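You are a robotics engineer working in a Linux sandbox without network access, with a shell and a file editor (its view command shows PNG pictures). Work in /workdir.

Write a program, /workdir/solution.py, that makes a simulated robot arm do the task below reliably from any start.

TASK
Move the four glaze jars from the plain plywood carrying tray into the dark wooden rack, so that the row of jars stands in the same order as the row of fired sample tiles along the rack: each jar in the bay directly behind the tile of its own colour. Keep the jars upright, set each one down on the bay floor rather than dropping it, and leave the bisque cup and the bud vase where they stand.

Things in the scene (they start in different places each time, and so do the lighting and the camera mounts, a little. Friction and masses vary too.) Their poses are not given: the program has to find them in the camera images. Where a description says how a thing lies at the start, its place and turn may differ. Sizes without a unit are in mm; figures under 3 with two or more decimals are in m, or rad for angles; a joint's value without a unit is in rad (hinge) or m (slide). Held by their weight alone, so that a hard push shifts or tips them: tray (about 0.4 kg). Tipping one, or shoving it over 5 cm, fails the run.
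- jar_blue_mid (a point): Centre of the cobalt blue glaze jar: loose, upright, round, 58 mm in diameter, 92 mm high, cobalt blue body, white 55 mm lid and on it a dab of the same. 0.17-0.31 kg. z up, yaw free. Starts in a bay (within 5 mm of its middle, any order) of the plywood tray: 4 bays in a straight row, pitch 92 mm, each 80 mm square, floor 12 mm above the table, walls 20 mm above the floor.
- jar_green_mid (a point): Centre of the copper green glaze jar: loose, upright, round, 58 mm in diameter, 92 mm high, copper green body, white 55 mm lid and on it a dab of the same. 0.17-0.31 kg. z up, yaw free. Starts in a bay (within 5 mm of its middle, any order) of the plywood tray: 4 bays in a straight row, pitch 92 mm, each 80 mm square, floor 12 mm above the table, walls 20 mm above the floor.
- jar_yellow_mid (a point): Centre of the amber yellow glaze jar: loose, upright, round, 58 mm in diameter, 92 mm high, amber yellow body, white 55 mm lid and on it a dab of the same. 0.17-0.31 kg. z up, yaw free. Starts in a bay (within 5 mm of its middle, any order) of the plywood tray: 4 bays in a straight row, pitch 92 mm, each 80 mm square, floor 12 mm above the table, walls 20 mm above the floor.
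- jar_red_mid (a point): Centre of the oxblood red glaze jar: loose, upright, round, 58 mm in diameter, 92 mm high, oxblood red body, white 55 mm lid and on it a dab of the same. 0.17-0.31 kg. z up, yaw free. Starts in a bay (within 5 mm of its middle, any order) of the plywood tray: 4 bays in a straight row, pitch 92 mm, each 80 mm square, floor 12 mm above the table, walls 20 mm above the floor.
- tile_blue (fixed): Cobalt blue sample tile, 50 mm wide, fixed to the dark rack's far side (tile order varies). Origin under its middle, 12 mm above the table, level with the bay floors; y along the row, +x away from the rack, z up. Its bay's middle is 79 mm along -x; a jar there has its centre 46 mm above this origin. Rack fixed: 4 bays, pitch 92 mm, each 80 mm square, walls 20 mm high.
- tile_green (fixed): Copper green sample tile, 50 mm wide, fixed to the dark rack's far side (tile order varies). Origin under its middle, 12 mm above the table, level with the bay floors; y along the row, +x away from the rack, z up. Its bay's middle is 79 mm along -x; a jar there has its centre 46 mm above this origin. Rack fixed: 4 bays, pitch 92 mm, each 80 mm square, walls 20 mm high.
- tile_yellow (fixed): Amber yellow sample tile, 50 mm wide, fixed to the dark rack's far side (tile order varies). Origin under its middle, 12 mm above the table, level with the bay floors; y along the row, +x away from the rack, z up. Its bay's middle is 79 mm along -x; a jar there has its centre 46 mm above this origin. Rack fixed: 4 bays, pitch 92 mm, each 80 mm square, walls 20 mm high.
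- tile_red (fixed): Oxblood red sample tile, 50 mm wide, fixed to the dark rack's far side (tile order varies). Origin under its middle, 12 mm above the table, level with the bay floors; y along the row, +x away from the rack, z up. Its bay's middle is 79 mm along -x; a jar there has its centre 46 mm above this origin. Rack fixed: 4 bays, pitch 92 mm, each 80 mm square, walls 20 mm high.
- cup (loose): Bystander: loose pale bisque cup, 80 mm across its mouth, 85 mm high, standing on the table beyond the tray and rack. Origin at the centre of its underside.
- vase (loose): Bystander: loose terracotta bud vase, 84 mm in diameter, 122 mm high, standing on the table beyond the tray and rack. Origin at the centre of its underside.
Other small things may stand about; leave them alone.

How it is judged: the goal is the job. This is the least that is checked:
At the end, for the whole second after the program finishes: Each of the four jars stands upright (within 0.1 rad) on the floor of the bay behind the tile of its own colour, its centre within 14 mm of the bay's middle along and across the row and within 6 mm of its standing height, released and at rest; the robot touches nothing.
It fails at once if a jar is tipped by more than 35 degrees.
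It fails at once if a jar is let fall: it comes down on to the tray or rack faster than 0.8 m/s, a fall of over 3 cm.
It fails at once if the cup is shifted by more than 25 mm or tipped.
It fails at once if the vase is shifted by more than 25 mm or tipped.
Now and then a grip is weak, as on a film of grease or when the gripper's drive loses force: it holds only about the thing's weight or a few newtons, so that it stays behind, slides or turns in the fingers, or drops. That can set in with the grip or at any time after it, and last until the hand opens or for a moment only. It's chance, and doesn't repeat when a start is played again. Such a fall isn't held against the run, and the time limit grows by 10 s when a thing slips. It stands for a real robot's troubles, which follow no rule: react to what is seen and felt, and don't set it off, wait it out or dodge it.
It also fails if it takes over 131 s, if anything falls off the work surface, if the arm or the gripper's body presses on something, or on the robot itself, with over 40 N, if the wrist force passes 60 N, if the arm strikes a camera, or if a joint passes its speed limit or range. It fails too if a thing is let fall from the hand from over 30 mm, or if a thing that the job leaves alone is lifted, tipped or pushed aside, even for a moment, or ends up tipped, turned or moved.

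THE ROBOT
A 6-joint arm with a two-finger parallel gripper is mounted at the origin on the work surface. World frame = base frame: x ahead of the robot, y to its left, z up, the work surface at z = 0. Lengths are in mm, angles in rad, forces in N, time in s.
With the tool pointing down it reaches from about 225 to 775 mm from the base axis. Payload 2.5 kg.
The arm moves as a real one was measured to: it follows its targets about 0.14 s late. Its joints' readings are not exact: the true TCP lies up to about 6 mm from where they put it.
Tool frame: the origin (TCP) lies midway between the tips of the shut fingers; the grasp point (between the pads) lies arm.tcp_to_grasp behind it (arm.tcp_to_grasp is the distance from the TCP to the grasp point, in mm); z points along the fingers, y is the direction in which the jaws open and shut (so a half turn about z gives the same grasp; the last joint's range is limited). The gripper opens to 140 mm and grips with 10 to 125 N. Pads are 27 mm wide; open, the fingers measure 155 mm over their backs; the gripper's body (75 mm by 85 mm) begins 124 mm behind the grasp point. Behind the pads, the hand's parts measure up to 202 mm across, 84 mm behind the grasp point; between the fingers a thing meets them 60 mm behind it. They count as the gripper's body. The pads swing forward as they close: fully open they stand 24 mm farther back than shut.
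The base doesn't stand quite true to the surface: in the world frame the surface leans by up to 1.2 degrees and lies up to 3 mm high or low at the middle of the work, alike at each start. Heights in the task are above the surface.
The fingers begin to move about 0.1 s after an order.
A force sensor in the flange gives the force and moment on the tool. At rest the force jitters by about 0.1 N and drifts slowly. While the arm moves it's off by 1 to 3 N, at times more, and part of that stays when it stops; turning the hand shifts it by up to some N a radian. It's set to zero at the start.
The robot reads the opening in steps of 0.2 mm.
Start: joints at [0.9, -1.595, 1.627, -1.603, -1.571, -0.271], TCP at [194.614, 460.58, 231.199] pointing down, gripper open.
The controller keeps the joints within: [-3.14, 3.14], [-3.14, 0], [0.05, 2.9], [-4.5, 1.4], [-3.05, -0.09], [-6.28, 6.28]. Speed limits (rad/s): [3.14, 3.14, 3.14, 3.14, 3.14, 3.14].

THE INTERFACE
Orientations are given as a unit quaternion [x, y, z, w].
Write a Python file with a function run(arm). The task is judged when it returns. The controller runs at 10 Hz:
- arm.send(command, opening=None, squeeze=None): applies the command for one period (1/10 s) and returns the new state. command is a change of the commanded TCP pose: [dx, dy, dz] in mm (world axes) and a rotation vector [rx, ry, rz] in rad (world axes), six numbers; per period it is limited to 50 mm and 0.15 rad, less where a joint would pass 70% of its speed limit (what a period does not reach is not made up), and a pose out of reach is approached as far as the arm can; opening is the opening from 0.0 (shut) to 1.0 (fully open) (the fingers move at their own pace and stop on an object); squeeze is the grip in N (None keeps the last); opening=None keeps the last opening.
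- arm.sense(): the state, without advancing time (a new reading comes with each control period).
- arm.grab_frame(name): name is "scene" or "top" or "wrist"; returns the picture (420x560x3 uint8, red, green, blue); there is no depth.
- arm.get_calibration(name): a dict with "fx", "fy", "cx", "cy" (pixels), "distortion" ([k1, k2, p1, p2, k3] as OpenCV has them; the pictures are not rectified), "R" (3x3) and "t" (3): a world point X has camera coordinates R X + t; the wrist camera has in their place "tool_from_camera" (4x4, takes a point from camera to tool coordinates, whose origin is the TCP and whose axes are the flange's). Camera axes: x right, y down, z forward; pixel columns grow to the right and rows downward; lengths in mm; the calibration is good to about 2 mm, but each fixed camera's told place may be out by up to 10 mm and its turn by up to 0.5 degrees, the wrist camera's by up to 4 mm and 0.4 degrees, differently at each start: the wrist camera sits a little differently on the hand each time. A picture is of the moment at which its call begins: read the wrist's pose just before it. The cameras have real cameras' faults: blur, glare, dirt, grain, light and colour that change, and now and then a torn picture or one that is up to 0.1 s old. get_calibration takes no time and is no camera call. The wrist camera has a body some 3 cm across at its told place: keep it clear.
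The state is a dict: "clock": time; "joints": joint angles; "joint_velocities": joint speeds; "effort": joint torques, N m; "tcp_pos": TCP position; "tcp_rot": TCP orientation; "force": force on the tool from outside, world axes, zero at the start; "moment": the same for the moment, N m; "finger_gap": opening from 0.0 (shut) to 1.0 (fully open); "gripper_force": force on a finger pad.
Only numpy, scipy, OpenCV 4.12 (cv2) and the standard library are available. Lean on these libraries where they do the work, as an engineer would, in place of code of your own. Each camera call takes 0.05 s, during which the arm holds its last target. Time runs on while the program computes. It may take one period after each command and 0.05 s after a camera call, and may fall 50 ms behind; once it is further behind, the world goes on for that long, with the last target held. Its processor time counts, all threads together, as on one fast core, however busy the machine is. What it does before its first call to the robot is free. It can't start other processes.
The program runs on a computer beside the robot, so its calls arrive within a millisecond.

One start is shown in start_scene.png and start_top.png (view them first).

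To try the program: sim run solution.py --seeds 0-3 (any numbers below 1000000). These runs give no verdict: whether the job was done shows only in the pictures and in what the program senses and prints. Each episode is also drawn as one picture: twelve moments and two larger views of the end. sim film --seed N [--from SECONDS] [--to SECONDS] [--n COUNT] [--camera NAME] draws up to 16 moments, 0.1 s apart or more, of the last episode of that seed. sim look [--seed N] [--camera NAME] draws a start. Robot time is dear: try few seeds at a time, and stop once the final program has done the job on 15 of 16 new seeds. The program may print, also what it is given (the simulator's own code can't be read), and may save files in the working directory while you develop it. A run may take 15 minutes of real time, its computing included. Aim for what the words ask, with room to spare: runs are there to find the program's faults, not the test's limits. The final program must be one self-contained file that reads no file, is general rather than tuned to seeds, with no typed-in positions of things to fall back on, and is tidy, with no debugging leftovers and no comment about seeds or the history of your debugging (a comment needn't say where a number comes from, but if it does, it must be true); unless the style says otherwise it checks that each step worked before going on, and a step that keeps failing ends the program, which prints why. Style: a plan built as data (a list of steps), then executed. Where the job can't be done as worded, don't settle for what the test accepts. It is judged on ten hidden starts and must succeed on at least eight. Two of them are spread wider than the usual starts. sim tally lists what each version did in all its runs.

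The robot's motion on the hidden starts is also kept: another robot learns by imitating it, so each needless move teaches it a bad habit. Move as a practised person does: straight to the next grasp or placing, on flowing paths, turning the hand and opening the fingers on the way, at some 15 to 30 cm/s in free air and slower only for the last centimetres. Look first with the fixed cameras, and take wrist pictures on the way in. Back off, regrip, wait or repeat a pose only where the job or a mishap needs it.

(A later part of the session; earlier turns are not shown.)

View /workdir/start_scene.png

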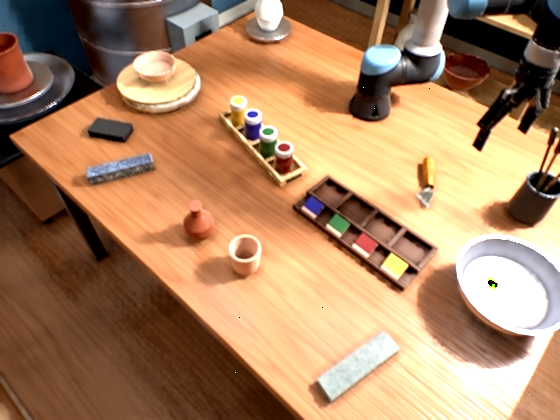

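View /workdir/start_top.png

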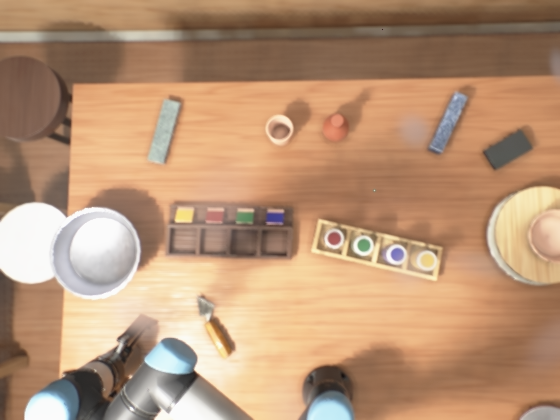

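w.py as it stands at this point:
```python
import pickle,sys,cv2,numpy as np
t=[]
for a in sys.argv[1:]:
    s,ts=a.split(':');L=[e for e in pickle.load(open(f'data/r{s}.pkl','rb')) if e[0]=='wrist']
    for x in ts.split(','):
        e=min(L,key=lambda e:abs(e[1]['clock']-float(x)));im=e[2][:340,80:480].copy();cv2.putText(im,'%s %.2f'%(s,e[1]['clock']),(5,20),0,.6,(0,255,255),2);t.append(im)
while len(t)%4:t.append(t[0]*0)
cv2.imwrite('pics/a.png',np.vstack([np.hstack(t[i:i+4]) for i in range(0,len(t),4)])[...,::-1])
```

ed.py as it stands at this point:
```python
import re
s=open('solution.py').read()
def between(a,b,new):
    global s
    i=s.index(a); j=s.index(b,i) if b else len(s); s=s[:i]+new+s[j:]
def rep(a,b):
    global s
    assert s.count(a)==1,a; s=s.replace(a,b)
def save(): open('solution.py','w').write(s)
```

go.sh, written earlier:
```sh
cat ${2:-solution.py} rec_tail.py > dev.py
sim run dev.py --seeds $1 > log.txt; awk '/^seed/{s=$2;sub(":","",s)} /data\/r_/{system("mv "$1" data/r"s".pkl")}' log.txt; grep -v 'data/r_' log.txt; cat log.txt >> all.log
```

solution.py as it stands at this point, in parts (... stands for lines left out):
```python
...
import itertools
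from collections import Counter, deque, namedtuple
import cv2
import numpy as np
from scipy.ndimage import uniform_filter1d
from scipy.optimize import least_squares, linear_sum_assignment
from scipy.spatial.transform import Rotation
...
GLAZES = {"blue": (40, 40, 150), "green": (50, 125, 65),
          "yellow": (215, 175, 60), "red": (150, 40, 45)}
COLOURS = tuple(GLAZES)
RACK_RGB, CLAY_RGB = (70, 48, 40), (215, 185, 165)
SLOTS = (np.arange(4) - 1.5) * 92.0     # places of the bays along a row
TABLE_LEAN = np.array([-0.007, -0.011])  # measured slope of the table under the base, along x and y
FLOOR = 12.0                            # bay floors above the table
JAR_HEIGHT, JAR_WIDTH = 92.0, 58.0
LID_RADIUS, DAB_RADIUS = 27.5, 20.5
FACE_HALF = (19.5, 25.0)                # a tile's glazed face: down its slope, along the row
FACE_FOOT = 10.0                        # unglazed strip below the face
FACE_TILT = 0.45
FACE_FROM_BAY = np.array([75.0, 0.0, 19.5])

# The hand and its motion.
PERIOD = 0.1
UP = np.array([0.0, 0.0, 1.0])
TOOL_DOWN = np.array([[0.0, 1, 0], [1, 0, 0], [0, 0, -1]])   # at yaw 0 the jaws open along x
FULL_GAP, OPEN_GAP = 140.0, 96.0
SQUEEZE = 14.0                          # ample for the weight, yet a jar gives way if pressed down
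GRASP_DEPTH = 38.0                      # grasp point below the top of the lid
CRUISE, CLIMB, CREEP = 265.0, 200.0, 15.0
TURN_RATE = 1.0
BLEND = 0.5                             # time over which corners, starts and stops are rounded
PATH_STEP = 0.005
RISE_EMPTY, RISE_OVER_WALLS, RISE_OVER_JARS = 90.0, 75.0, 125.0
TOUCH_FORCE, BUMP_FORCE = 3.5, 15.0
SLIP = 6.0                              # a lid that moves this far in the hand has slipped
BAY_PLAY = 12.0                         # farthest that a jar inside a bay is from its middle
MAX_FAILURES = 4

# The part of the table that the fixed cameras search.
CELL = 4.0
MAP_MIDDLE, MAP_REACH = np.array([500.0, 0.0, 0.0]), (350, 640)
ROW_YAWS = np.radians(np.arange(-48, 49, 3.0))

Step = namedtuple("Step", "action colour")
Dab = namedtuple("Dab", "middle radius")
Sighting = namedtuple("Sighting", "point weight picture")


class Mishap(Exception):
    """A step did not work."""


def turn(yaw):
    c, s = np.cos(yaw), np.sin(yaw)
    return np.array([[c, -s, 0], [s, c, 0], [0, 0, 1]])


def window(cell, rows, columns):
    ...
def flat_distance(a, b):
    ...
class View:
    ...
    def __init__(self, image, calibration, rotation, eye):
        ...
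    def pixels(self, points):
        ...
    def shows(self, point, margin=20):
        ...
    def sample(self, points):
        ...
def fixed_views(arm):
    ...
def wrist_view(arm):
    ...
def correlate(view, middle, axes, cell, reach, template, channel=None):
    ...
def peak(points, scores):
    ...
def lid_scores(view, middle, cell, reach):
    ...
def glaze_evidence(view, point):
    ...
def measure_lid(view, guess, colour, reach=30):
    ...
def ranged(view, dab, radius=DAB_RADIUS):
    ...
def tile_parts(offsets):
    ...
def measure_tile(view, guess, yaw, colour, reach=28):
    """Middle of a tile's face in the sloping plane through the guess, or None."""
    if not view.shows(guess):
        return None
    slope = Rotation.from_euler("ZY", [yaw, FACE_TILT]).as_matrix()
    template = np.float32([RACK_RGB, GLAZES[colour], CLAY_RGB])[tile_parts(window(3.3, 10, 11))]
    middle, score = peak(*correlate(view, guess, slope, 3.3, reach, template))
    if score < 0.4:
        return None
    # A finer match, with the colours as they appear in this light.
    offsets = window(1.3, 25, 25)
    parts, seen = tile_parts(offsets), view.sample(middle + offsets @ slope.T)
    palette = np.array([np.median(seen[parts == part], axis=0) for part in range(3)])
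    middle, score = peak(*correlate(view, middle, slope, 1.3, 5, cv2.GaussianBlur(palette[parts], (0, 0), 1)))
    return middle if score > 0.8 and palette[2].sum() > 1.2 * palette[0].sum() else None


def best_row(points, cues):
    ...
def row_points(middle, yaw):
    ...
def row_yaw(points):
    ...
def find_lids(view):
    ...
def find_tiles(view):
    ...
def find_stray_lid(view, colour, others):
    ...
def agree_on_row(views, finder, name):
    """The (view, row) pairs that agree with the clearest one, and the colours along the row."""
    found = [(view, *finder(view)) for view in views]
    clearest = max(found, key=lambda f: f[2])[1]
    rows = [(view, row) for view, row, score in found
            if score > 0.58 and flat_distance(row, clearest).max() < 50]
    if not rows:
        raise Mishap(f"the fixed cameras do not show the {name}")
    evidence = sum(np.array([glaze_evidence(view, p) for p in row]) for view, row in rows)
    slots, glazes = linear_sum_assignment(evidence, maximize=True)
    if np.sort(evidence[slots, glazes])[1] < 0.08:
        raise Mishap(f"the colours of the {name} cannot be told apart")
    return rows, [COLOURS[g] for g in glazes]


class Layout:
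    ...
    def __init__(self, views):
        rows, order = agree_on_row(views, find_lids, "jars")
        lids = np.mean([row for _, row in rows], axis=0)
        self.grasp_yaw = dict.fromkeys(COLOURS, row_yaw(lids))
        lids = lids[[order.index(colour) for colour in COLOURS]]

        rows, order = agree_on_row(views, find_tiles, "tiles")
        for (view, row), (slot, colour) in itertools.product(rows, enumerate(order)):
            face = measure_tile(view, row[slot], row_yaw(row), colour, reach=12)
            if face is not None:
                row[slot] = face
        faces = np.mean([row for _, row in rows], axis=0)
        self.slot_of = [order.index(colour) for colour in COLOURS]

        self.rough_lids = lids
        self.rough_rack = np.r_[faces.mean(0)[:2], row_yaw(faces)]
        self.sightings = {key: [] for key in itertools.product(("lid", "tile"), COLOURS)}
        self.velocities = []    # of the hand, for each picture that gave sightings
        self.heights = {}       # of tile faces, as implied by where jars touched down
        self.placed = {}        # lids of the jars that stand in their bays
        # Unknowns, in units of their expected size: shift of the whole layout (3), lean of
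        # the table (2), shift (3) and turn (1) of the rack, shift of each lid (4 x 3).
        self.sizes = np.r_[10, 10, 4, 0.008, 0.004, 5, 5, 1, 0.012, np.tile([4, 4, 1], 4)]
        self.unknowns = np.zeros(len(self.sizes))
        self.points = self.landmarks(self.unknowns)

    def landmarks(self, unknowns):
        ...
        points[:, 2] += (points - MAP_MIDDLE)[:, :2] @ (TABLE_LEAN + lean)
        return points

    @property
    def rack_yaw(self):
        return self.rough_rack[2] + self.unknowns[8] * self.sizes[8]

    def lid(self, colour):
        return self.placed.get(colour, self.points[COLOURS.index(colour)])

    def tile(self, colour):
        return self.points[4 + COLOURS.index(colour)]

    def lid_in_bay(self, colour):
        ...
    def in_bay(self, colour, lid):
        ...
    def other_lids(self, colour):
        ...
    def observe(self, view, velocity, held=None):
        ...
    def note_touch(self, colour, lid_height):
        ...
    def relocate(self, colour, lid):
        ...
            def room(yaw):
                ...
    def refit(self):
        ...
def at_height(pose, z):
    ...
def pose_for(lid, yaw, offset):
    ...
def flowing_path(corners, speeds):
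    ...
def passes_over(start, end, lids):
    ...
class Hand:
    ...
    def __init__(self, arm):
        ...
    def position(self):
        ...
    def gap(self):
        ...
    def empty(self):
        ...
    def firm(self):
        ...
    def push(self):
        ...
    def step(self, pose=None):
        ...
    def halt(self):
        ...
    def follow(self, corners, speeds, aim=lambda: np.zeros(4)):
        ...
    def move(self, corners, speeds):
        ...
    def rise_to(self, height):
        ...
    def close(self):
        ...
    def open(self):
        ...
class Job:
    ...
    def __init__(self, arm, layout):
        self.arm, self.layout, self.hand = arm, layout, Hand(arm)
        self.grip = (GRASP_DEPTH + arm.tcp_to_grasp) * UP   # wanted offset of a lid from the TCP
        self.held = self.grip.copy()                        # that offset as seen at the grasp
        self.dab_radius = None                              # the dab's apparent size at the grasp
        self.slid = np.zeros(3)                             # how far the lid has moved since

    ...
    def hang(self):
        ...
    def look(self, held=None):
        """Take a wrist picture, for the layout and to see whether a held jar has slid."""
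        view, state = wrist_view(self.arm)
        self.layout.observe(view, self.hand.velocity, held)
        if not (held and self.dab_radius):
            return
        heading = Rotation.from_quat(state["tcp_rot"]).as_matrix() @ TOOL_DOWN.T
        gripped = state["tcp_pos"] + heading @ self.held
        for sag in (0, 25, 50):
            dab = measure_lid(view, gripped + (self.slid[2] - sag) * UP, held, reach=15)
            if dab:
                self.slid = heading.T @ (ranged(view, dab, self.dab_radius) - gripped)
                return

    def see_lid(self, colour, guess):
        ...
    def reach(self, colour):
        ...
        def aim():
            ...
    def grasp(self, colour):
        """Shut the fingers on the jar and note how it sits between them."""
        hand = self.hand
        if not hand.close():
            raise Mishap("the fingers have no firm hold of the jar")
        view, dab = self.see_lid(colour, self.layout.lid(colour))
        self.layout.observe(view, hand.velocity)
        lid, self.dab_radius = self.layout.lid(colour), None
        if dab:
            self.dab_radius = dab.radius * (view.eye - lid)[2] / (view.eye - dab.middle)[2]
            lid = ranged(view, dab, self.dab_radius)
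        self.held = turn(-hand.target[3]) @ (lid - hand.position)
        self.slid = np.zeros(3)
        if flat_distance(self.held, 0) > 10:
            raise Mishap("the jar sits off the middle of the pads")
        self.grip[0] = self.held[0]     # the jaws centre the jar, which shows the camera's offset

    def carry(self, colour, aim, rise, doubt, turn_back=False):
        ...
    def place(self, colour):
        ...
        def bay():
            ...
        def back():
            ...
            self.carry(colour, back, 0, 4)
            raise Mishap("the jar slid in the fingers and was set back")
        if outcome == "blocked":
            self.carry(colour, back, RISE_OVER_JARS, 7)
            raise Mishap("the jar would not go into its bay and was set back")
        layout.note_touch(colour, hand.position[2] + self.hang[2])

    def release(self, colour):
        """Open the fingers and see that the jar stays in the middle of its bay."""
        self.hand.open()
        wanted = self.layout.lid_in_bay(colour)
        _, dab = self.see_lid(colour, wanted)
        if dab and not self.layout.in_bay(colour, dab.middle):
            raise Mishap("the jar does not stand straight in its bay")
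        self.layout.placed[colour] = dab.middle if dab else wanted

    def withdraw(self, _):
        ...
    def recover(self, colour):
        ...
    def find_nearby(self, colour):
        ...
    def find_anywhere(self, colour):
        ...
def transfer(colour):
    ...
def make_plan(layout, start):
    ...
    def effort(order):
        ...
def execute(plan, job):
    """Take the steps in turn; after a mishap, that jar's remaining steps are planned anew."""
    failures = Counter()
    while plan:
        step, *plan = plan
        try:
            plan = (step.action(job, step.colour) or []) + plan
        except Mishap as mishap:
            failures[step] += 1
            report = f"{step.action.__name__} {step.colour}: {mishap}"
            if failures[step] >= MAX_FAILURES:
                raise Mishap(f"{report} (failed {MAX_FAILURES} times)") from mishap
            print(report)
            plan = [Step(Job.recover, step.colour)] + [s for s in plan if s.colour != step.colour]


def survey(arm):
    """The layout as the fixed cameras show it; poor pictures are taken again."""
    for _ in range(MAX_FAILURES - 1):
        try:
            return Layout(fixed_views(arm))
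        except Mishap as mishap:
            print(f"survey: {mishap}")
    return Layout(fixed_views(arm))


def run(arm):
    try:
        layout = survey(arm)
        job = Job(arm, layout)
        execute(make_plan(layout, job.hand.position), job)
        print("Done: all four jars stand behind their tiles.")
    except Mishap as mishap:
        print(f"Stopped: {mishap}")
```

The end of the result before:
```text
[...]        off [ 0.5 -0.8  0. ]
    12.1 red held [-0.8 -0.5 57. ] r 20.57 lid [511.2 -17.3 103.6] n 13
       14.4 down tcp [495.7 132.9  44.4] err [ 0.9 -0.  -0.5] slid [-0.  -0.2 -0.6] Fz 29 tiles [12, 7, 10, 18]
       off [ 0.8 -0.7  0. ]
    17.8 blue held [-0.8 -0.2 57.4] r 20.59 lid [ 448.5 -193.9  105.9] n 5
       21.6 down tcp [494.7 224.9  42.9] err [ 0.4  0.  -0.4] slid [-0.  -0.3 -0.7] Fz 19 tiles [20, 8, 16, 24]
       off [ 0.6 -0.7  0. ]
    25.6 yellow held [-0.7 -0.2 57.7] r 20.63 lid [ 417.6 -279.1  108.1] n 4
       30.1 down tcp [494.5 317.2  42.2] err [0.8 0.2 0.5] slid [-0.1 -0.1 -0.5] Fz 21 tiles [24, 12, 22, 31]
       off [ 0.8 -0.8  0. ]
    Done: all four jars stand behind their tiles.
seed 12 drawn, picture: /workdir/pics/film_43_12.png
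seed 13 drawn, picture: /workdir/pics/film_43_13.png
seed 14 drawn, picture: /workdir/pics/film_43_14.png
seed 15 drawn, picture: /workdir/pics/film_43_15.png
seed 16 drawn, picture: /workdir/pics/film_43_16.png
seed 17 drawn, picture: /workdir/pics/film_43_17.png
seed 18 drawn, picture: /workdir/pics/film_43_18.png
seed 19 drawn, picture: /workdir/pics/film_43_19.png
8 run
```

```bash
cd /workdir; python3 w.py 17:5.3,5.6,5.85,6.1,30,30.3,30.5,30.8 15:26.3,26.6,26.8,27.1
cat > t7.py <<'E'
import solution
from solution import *
import pickle,time,sys
np.set_printoptions(precision=1,suppress=True,linewidth=200)
class A:
    def __init__(s,e): s.e=e
    def sense(s): return s.e[1]
    def grab_frame(s,n): return s.e[2]
    def get_calibration(s,n): return s.e[3]
pk=solution.peak; sc=[]
def peak2(*a):
    r=pk(*a); sc.append(r[1]); return r
solution.peak=peak2
for seed in sys.argv[1:]:
    L=pickle.load(open(f'data/r{seed}.pkl','rb'))
    lay=Layout([View(e[2],e[3],e[3]['R'],-e[3]['R'].T@e[3]['t']) for e in L[:2]]);p0=lay.points.copy()
    W=[wrist_view(A(e)) for e in L if e[0]=='wrist']
    for v,st in W:
        if st['finger_gap']<.45:
            for c in COLOURS:
                if flat_distance(lay.lid(c),st['tcp_pos'])<15: lay.placed[c]=lay.lid(c)
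        lay.observe(v,np.zeros(3))
    d=lay.points-p0; print(seed,'shift',d[:4].mean(0),'rack rel',d[4:].mean(0)-d[:4].mean(0))
    for c in COLOURS:
        o=[]
        for v,st in W:
            u=v.pixels(lay.tile(c))
            if v.shows(lay.tile(c)) and 110<u[1]<212:
                sc.clear(); r=measure_tile(v,lay.tile(c),lay.rack_yaw,c); o.append('/'.join('%d'%(100*x) for x in sc)+('X' if r is None else ''))
        print('  ',c,*o[:14])
E
python3 t7.py 17 15 8 2 0 11 13 1 9 19
```

View /workdir/pics/a.png

View /workdir/pics/film_43_17.png

```text
17 shift [ 14.6 -10.   -0.8] rack rel [-12.7   4.4   1.4]
   blue 75/85 23X 81/88 84/91 83/91 83/89 82/88 81/88 83/89 60/71X 81/89
   green 84/91 82/88 81/86 81/86 61/73X 83/88
   yellow 90/97 89/96 90/96 90/96 88/94
   red
15 shift [-3.1 -8.5 -1.4] rack rel [-0.9 -6.3  1.8]
   blue 89/94 88/95 86/94 86/94 84/92 84/93 86/95 84/93
   green 83/94 81/92 88/95 86/95 85/94 84/93 83/91 84/93 87/95 81/93
   yellow 92/97 91/97 92/97 92/97 90/96
   red
8 shift [-5.4 -0.2 -1.9] rack rel [ 2.3 -1.5 -0.2]
   blue 84/90 86/89 87/89 85/91 83/91 84/90 85/92 84/90 84/90 80/86 86/91 86/89
   green
   yellow 90/96 90/96 91/96 91/95 91/95 89/95 88/95 89/96
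   red 87/91 86/89 86/91 87/90
2 shift [ -2.5 -12.7  -4.3] rack rel [-1.3 -6.5  0.9]
   blue 88/93 80/88 78/86 84/90
   green 77/85 87/93 75/84 74/84 76/85 73/83 85/89 82/88 88/92 88/93
   yellow 89/96 87/95 90/96 91/97 92/97 86/93
   red 83/90
0 shift [ 6.3 -5.9 -2.3] rack rel [ 0.4 -0.   0.7]
   blue 86/93 84/92 84/92 88/91
   green 82/92 81/90 86/92 87/92 85/90 82/90 84/93 88/91 82/90 86/90
   yellow 89/96 90/96 91/97 91/96 88/95 89/96 89/95 89/97 89/95
   red
11 shift [ 7.8  2.1 -3.4] rack rel [ 2.9 -8.2 -0.4]
   blue 89/95 87/94 90/95 90/93 87/95 91/94 88/92 90/93
   green
   yellow 90/97 91/97 93/97 93/96
   red 91/94 90/94 91/96 90/96 86/94 88/93
13 shift [ 1.1 -8.1 -1.1] rack rel [ 1.6 -0.8  1.7]
   blue 83/89 83/91 90/93 85/91 82/90 87/91 91/93 88/91 84/91 88/90 86/91 83/91 83/92
   green 86/90 85/91 85/92 83/91 81/91 82/91 85/91 84/90 85/92 84/91 81/90 86/92 90/92 88/91
   yellow 90/95 91/96 93/97 89/92 85/93 90/95 92/95 91/94 90/95 90/95
   red 80/88 80/89 81/89 78/87 80/89 77/85 84/92 89/93
1 shift [ -5.  -17.3  -2. ] rack rel [4.4 2.9 0.6]
   blue 69/96 70/96 78/96 82/95 80/92 70/96 70/96 70/97 72/96 73/96
   green 84/94 75/96 85/95 75/97 72/97 72/97 82/96 87/95 86/93 71/97 81/96 84/95 71/97 84/95
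   yellow 89/98 91/97 92/98 90/98 92/98 92/98 93/98 90/98 92/98 93/98
   red 74/93 71/95 64/97 65/97 67/96 71/95 67/95 63/96 79/95 84/95 64/97 64/96 85/95
9 shift [ -2.5 -12.1  -1.4] rack rel [3.3 2.9 0.7]
   blue 83/93 87/93 91/95 82/93 83/94 88/94 89/94 89/94 87/95 88/93
   green 83/90 88/94 87/93 83/93 86/93 84/94 87/94 83/94 88/95 86/92 87/94 92/95 90/94 84/95
   yellow 93/97 95/97 94/96 90/97 91/97 93/97
   red 89/94 87/93 87/94 85/92 88/94 92/96 82/92 85/94 86/94 89/94 89/94 86/95 86/96
19 shift [-1.8 -8.7 -1.2] rack rel [ 4.2 -2.  -0.3]
   blue 83/87 90/93 87/93 82/90 87/92 87/93 84/91 87/92 86/93 90/92 84/90 87/93
   green 81/90 88/92 91/92 91/92 81/87 84/89 86/93 86/93 84/91 83/91
   yellow 87/94 87/95 91/97 92/96 85/94 90/96 92/96 91/95 91/94 93/97 93/97 92/96
   red 79/84 85/90 85/94 88/92 85/93 85/91 85/93 90/94 92/93 89/91 86/92 88/93 87/92 88/93
```

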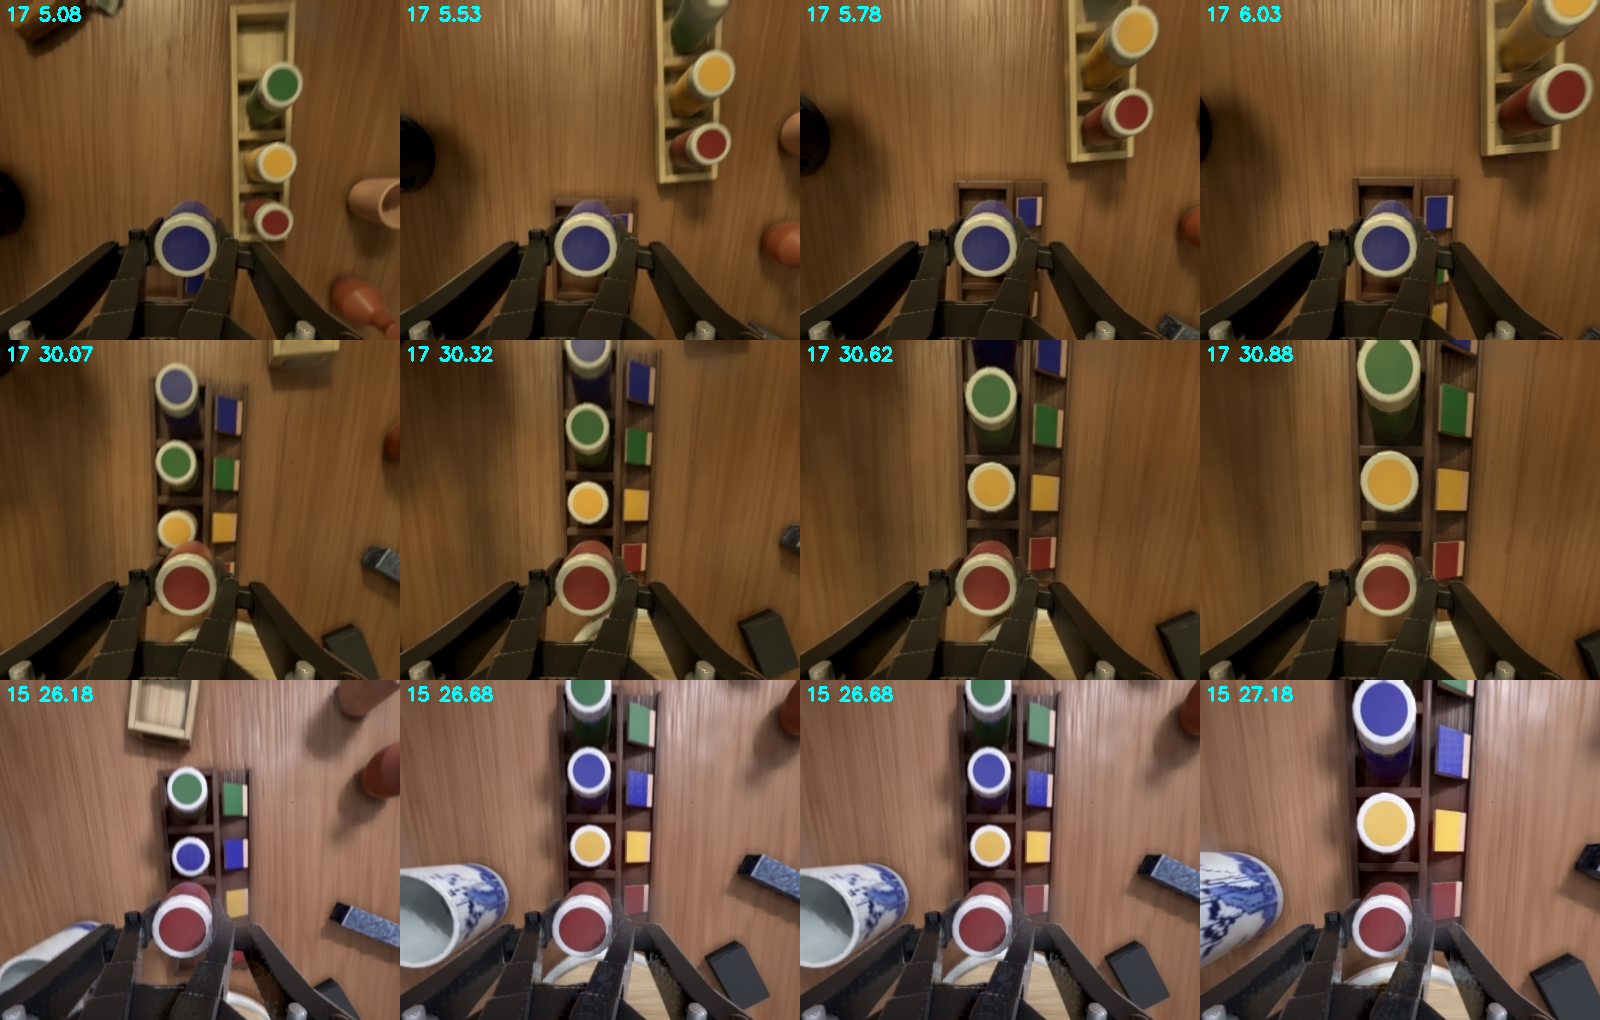

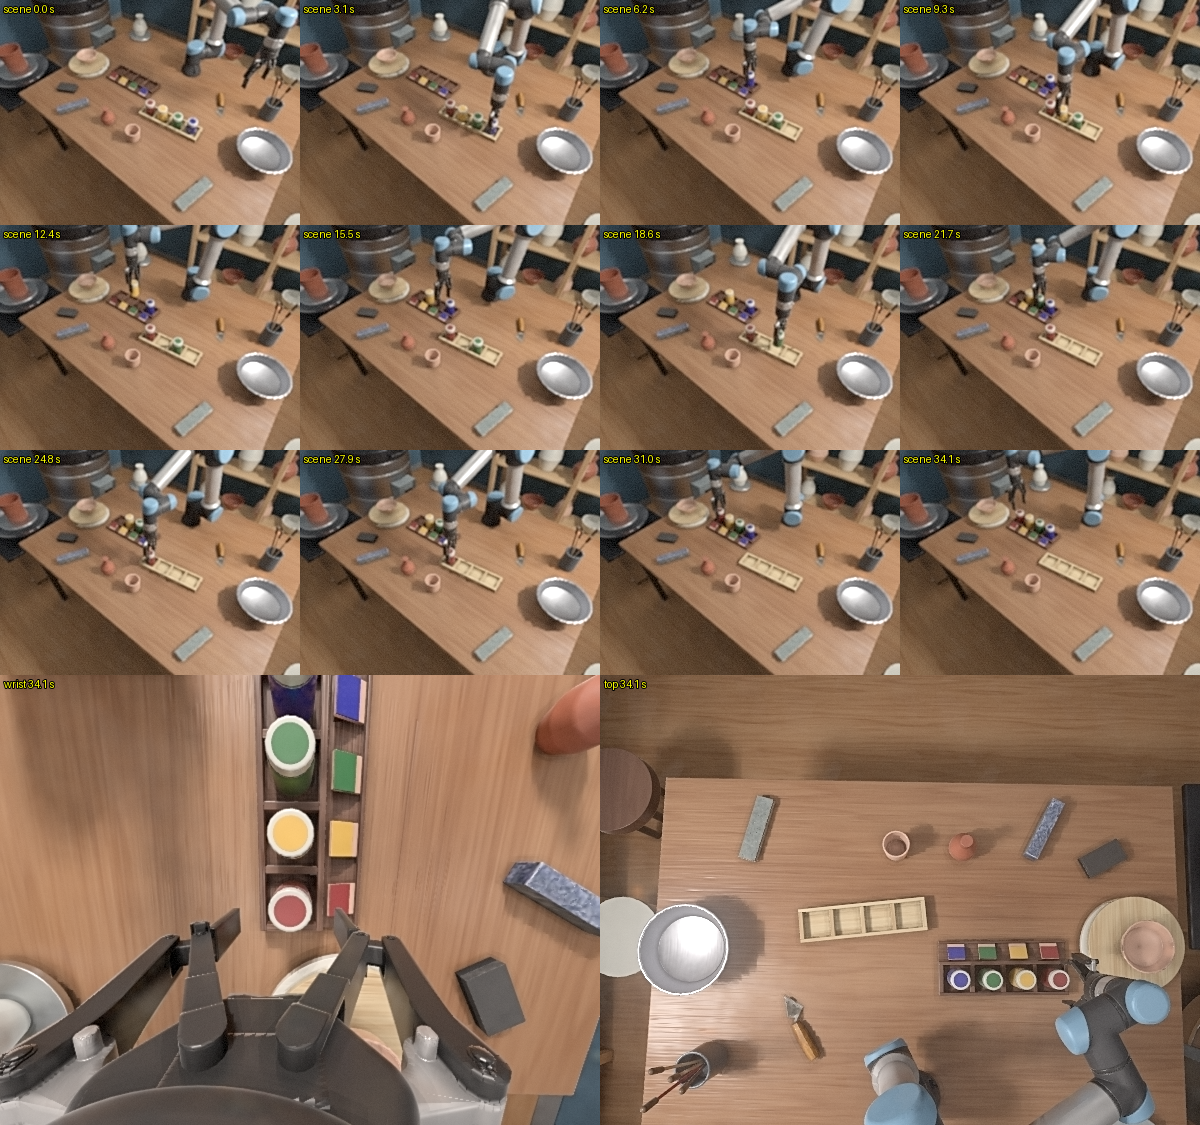

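```bash
cd /workdir; cat > e3.py <<'E'
from ed import *
rep('27.5, 20.5','27.5, 20.6')
rep('SQUEEZE = 14.0','SQUEEZE = 13.0')
rep('200.0, 15.0','200.0, 10.0')
rep('3.5, 15.0','3.5, 10.0')
rep('score > 0.8 and','score > 0.77 and')
rep('0.004, 5, 5, 1,','0.004, 6, 6, 1,')
between('    clearest = max','    evidence = sum','''    _, clearest, best_score = max(found, key=lambda f: f[2])
    if best_score < 0.56:
        raise Mishap(f"the fixed cameras do not show the {name}")
    rows = [(view, row) for view, row, score in found
            if score > 0.5 and flat_distance(row, clearest).max() < 50]
''')
rep('''    """A step did not work."""
''','''    """A step did not work, and may be tried again."""


class Stuck(Exception):
    """The job cannot go on."""
''')
rep('''    def lid(self''','''    @property
    def rack_seen(self):
        return any(self.sightings["tile", colour] for colour in COLOURS)

    def lid(self''')
rep('self.dab_radius = None                              #','self.dab_radius = DAB_RADIUS                        #')
rep('if not (held and self.dab_radius):','if not held:')
rep('self.layout.lid(colour), None','self.layout.lid(colour), DAB_RADIUS')
between('    def carry','    def release','''    def carry(self, colour, aim, rise, doubt, wary=False):
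        """Carry the jar to `aim()` and lower it, creeping from `doubt` above, until it lands.

        Returns "down" or "blocked". A wary carry also stops if the grip gives way at the
        outset ("slipped"), or above the rack if no wrist picture has shown it ("blocked").
        """
        hand, start, goal = self.hand, self.hand.target, aim()
        top = max(start[2], goal[2] + rise)
        corners = [at_height(start, top), at_height(goal, top),
                   at_height(goal, min(top, goal[2] + doubt)), at_height(goal, goal[2] - OVERRUN)]
        gap = hand.gap
        for tick in hand.follow(corners, [CLIMB, CRUISE, CLIMB, CREEP], aim):
            if hand.empty:
                hand.halt()
                raise Mishap("the jar slipped out of the fingers")
            gone, away = flat_distance([start[:3], aim()[:3]], hand.position)
            above = hand.position[2] - aim()[2] if away < 20 else np.inf
            if (above < 8 and hand.push[2] > TOUCH_FORCE) or np.linalg.norm(hand.push) > BUMP_FORCE:
                hand.halt()
                break
            due = above > 30 and tick > 1 and tick % (2 if min(gone, away) < 70 else 4) == 1
            if due or abs(hand.gap - gap) > 0.3 or not hand.firm:
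                gap = hand.gap
                self.look(colour)
            slipped = gone < min(away, 50) and (np.linalg.norm(self.slid) > SLIP or not hand.firm)
            if wary and (slipped or (above < 60 and not self.layout.rack_seen)):
                hand.halt()
                return "slipped" if slipped else "blocked"
        if abs(hand.position[2] - aim()[2]) > 4:
            self.look(colour)
        return "down" if np.linalg.norm(hand.position - aim()[:3]) < 12 else "blocked"

    def set_down(self, colour, aim, rise, wary=False):
        """Carry the jar; if it is blocked, look from above and come down once more, slowly."""
        outcome = self.carry(colour, aim, rise, 5 if self.layout.heights else 6.5, wary)
        if outcome == "blocked":
            self.hand.rise_to(aim()[2] + RISE_OVER_JARS)
            self.look(colour)
            outcome = self.carry(colour, aim, RISE_OVER_JARS, WALL + 5)
        return outcome

    def place(self, colour):
        """Set the jar down in its bay or, failing that, back where it stood."""
        hand, layout = self.hand, self.layout
        source = hand.target

        def bay():
            return pose_for(layout.lid_in_bay(colour), layout.rack_yaw, self.hang)

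        def back():
            return at_height(source, source[2] - self.slid[2])

        # The high way clears other jars, and gives the wrist camera a first view of the rack.
        high = passes_over(source[:3], bay()[:3], layout.other_lids(colour)) or not layout.rack_seen
        outcome = self.set_down(colour, bay, RISE_OVER_JARS if high else RISE_OVER_WALLS, wary=True)
        if outcome != "down":
            if self.set_down(colour, back, 0 if outcome == "slipped" else RISE_OVER_JARS) != "down":
                raise Stuck(f"the {colour} jar can be set down neither in its bay nor where it stood")
            raise Mishap(f"{outcome}, so the jar was set back")
        layout.note_touch(colour, hand.position[2] + self.hang[2])

''')
rep('TOUCH_FORCE, BUMP_FORCE =','OVERRUN = 8.0                           # how far below its expected height a floor is felt for\nTOUCH_FORCE, BUMP_FORCE =')
rep('JAR_HEIGHT, JAR_WIDTH =','WALL = 20.0                             # bay walls above the floors\nJAR_HEIGHT, JAR_WIDTH =')
rep('raise Mishap(f"{report} (failed','raise Stuck(f"{report} (failed')
rep('range(MAX_FAILURES - 1)','range(MAX_FAILURES)')
rep('''{mishap}")
    return Layout(fixed_views(arm))''','''{mishap}")
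    raise Stuck("the jars and tiles could not be found")''')
rep('''    except Mishap as mishap:
        print(f"Stopped: {mishap}")''','''    except Stuck as reason:
        print(f"Stopped: {reason}")''')
save()
E
python3 e3.py
python3 - <<'E'
import pickle,numpy as np,glob
m=[]
for f in glob.glob('data/r*.pkl'):
    S=[e[1] for e in pickle.load(open(f,'rb')) if e[0]=='send'];F=np.array([s['force'] for s in S])
    m.append(max(np.linalg.norm(F[i]-np.median(F[max(0,i-8):i+1],0)) for i in range(len(F)) if S[i]['tcp_pos'][2]>85))
print(np.round(m,1))
E
cat solution.py > inj.py; cat >> inj.py <<'E'

_place=Job.place; _n=[0]
def place(s,c):
    _n[0]+=1; h=s.hand
    if _n[0]==2:   # put on the table, as if it had dropped there upright
        src=h.target.copy(); g=src+[-115,35,-11,0]
        s.carry(c,lambda:g,75,8); h.open(); h.move([at_height(h.target,150),at_height(h.target,150)+[40,70,0,0]],[200,200]); raise Mishap('INJECTED stray')
    if _n[0]==4:   # aim 22 mm off: lands on a wall
        real=s.carry; 
        def once(col,aim,*a):
            del s.carry
            return real(col,lambda:aim()+[-22,0,0,0],*a)
        s.carry=once; print('INJECTED wall')
    if _n[0]==5:   # jar stays behind
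        h.open(); h.rise_to(h.target[2]+70); h.close(); print('INJECTED left behind')
    return _place(s,c)
Job.place=place
E
sh go.sh 20-21 inj.py
```

```text
[3.  3.7 3.1 3.1 3.1 3.3 3.4 3.1 3.4 4.2 3.2 3.6 3.2 2.6 3.4 3. ]
seed 20: stopped at 30.80 s: the force at the wrist passed 60 N (30.8 s, 0.23 s of it while the program computed)
  peaks (forces smoothed over 0.04 s; joint_speed as a share of its limit): {'wrist_N': 63.17, 'joint_speed': 0.31}
  printed:
    4.1 yellow held [ 1.3  0.8 58. ] r 20.71 lid [478.3 -83.2 104.5] n 5
       7.7 down tcp [443.7 377.   41.4] err [ 0.2  0.1 -1.1] slid [-0.1 -0.2 -0.8] Fz 10 tiles [8, 4, 5, 5]
       off [ 0.3 -0.7  0. ]
    12.6 red held [ 1.3  0.7 59.1] r 20.77 lid [ 466.2 -360.3  107.1] n 4
       15.1 down tcp [ 349.9 -326.4   36.1] err [ 0.2 -0.3 -0.7] slid [-0.1 -0.2 -0.4] Fz 13 tiles [9, 4, 5, 5]
    place red: INJECTED stray
       18.0 recovered [ 350.9 -326.1   95.9] 4
    20.3 red held [ 1.5  1.1 58.8] r 20.64 lid [ 351.3 -325.2   96.3] n 6
       24.4 down tcp [454.1 285.4  41.2] err [ 0.3  0.1 -0.5] slid [-0.  -0.3 -0.8] Fz 11 tiles [11, 6, 8, 8]
       off [ 0.3 -0.8  0. ]
    28.2 blue held [ 1.3 -1.9 57.2] r 20.73 lid [ 470.5 -179.8  104.7] n 22
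    INJECTED wall
seed 21: stopped at 23.01 s: the force at the wrist passed 60 N (23.01 s, 0.28 s of it while the program computed)
  peaks (forces smoothed over 0.04 s; joint_speed as a share of its limit): {'wrist_N': 72.54, 'joint_speed': 0.38}
  printed:
    2.8 blue held [ 1.5  0.3 58.6] r 20.63 lid [422.6 320.5  97.8] n 4
       7.1 down tcp [ 446.9 -198.7   45.1] err [ 0.4 -0.3  0.9] slid [-0.  -0.1 -0.5] Fz 12 tiles [2, 4, 0, 2]
       off [ 0.1 -0.   0. ]
    10.0 red held [ 1.5 -0.4 58.1] r 20.77 lid [477.4  52.8 100.8] n 9
       11.4 blocked tcp [371.1  85.3  80.9] err [10.3 -2.4 49.4] slid [  0.1  -5.8 -40.2] Fz 36 tiles [3, 5, 0, 2]
    place red: INJECTED stray
       14.2 recovered [373.5  77.6  98.3] 4
    16.5 red held [ 1.4  0.2 60.1] r 20.7 lid [374.   77.9 101.8] n 6
       20.1 down tcp [ 437.3 -290.    45.9] err [ 0.5 -0.5  0.7] slid [-0.1 -0.3 -1. ] Fz 17 tiles [7, 10, 1, 5]
       off [ 0.4 -0.8  0. ]
seed 20 drawn, picture: /workdir/pics/film_45_20.png
seed 21 drawn, picture: /workdir/pics/film_45_21.png
2 run
```

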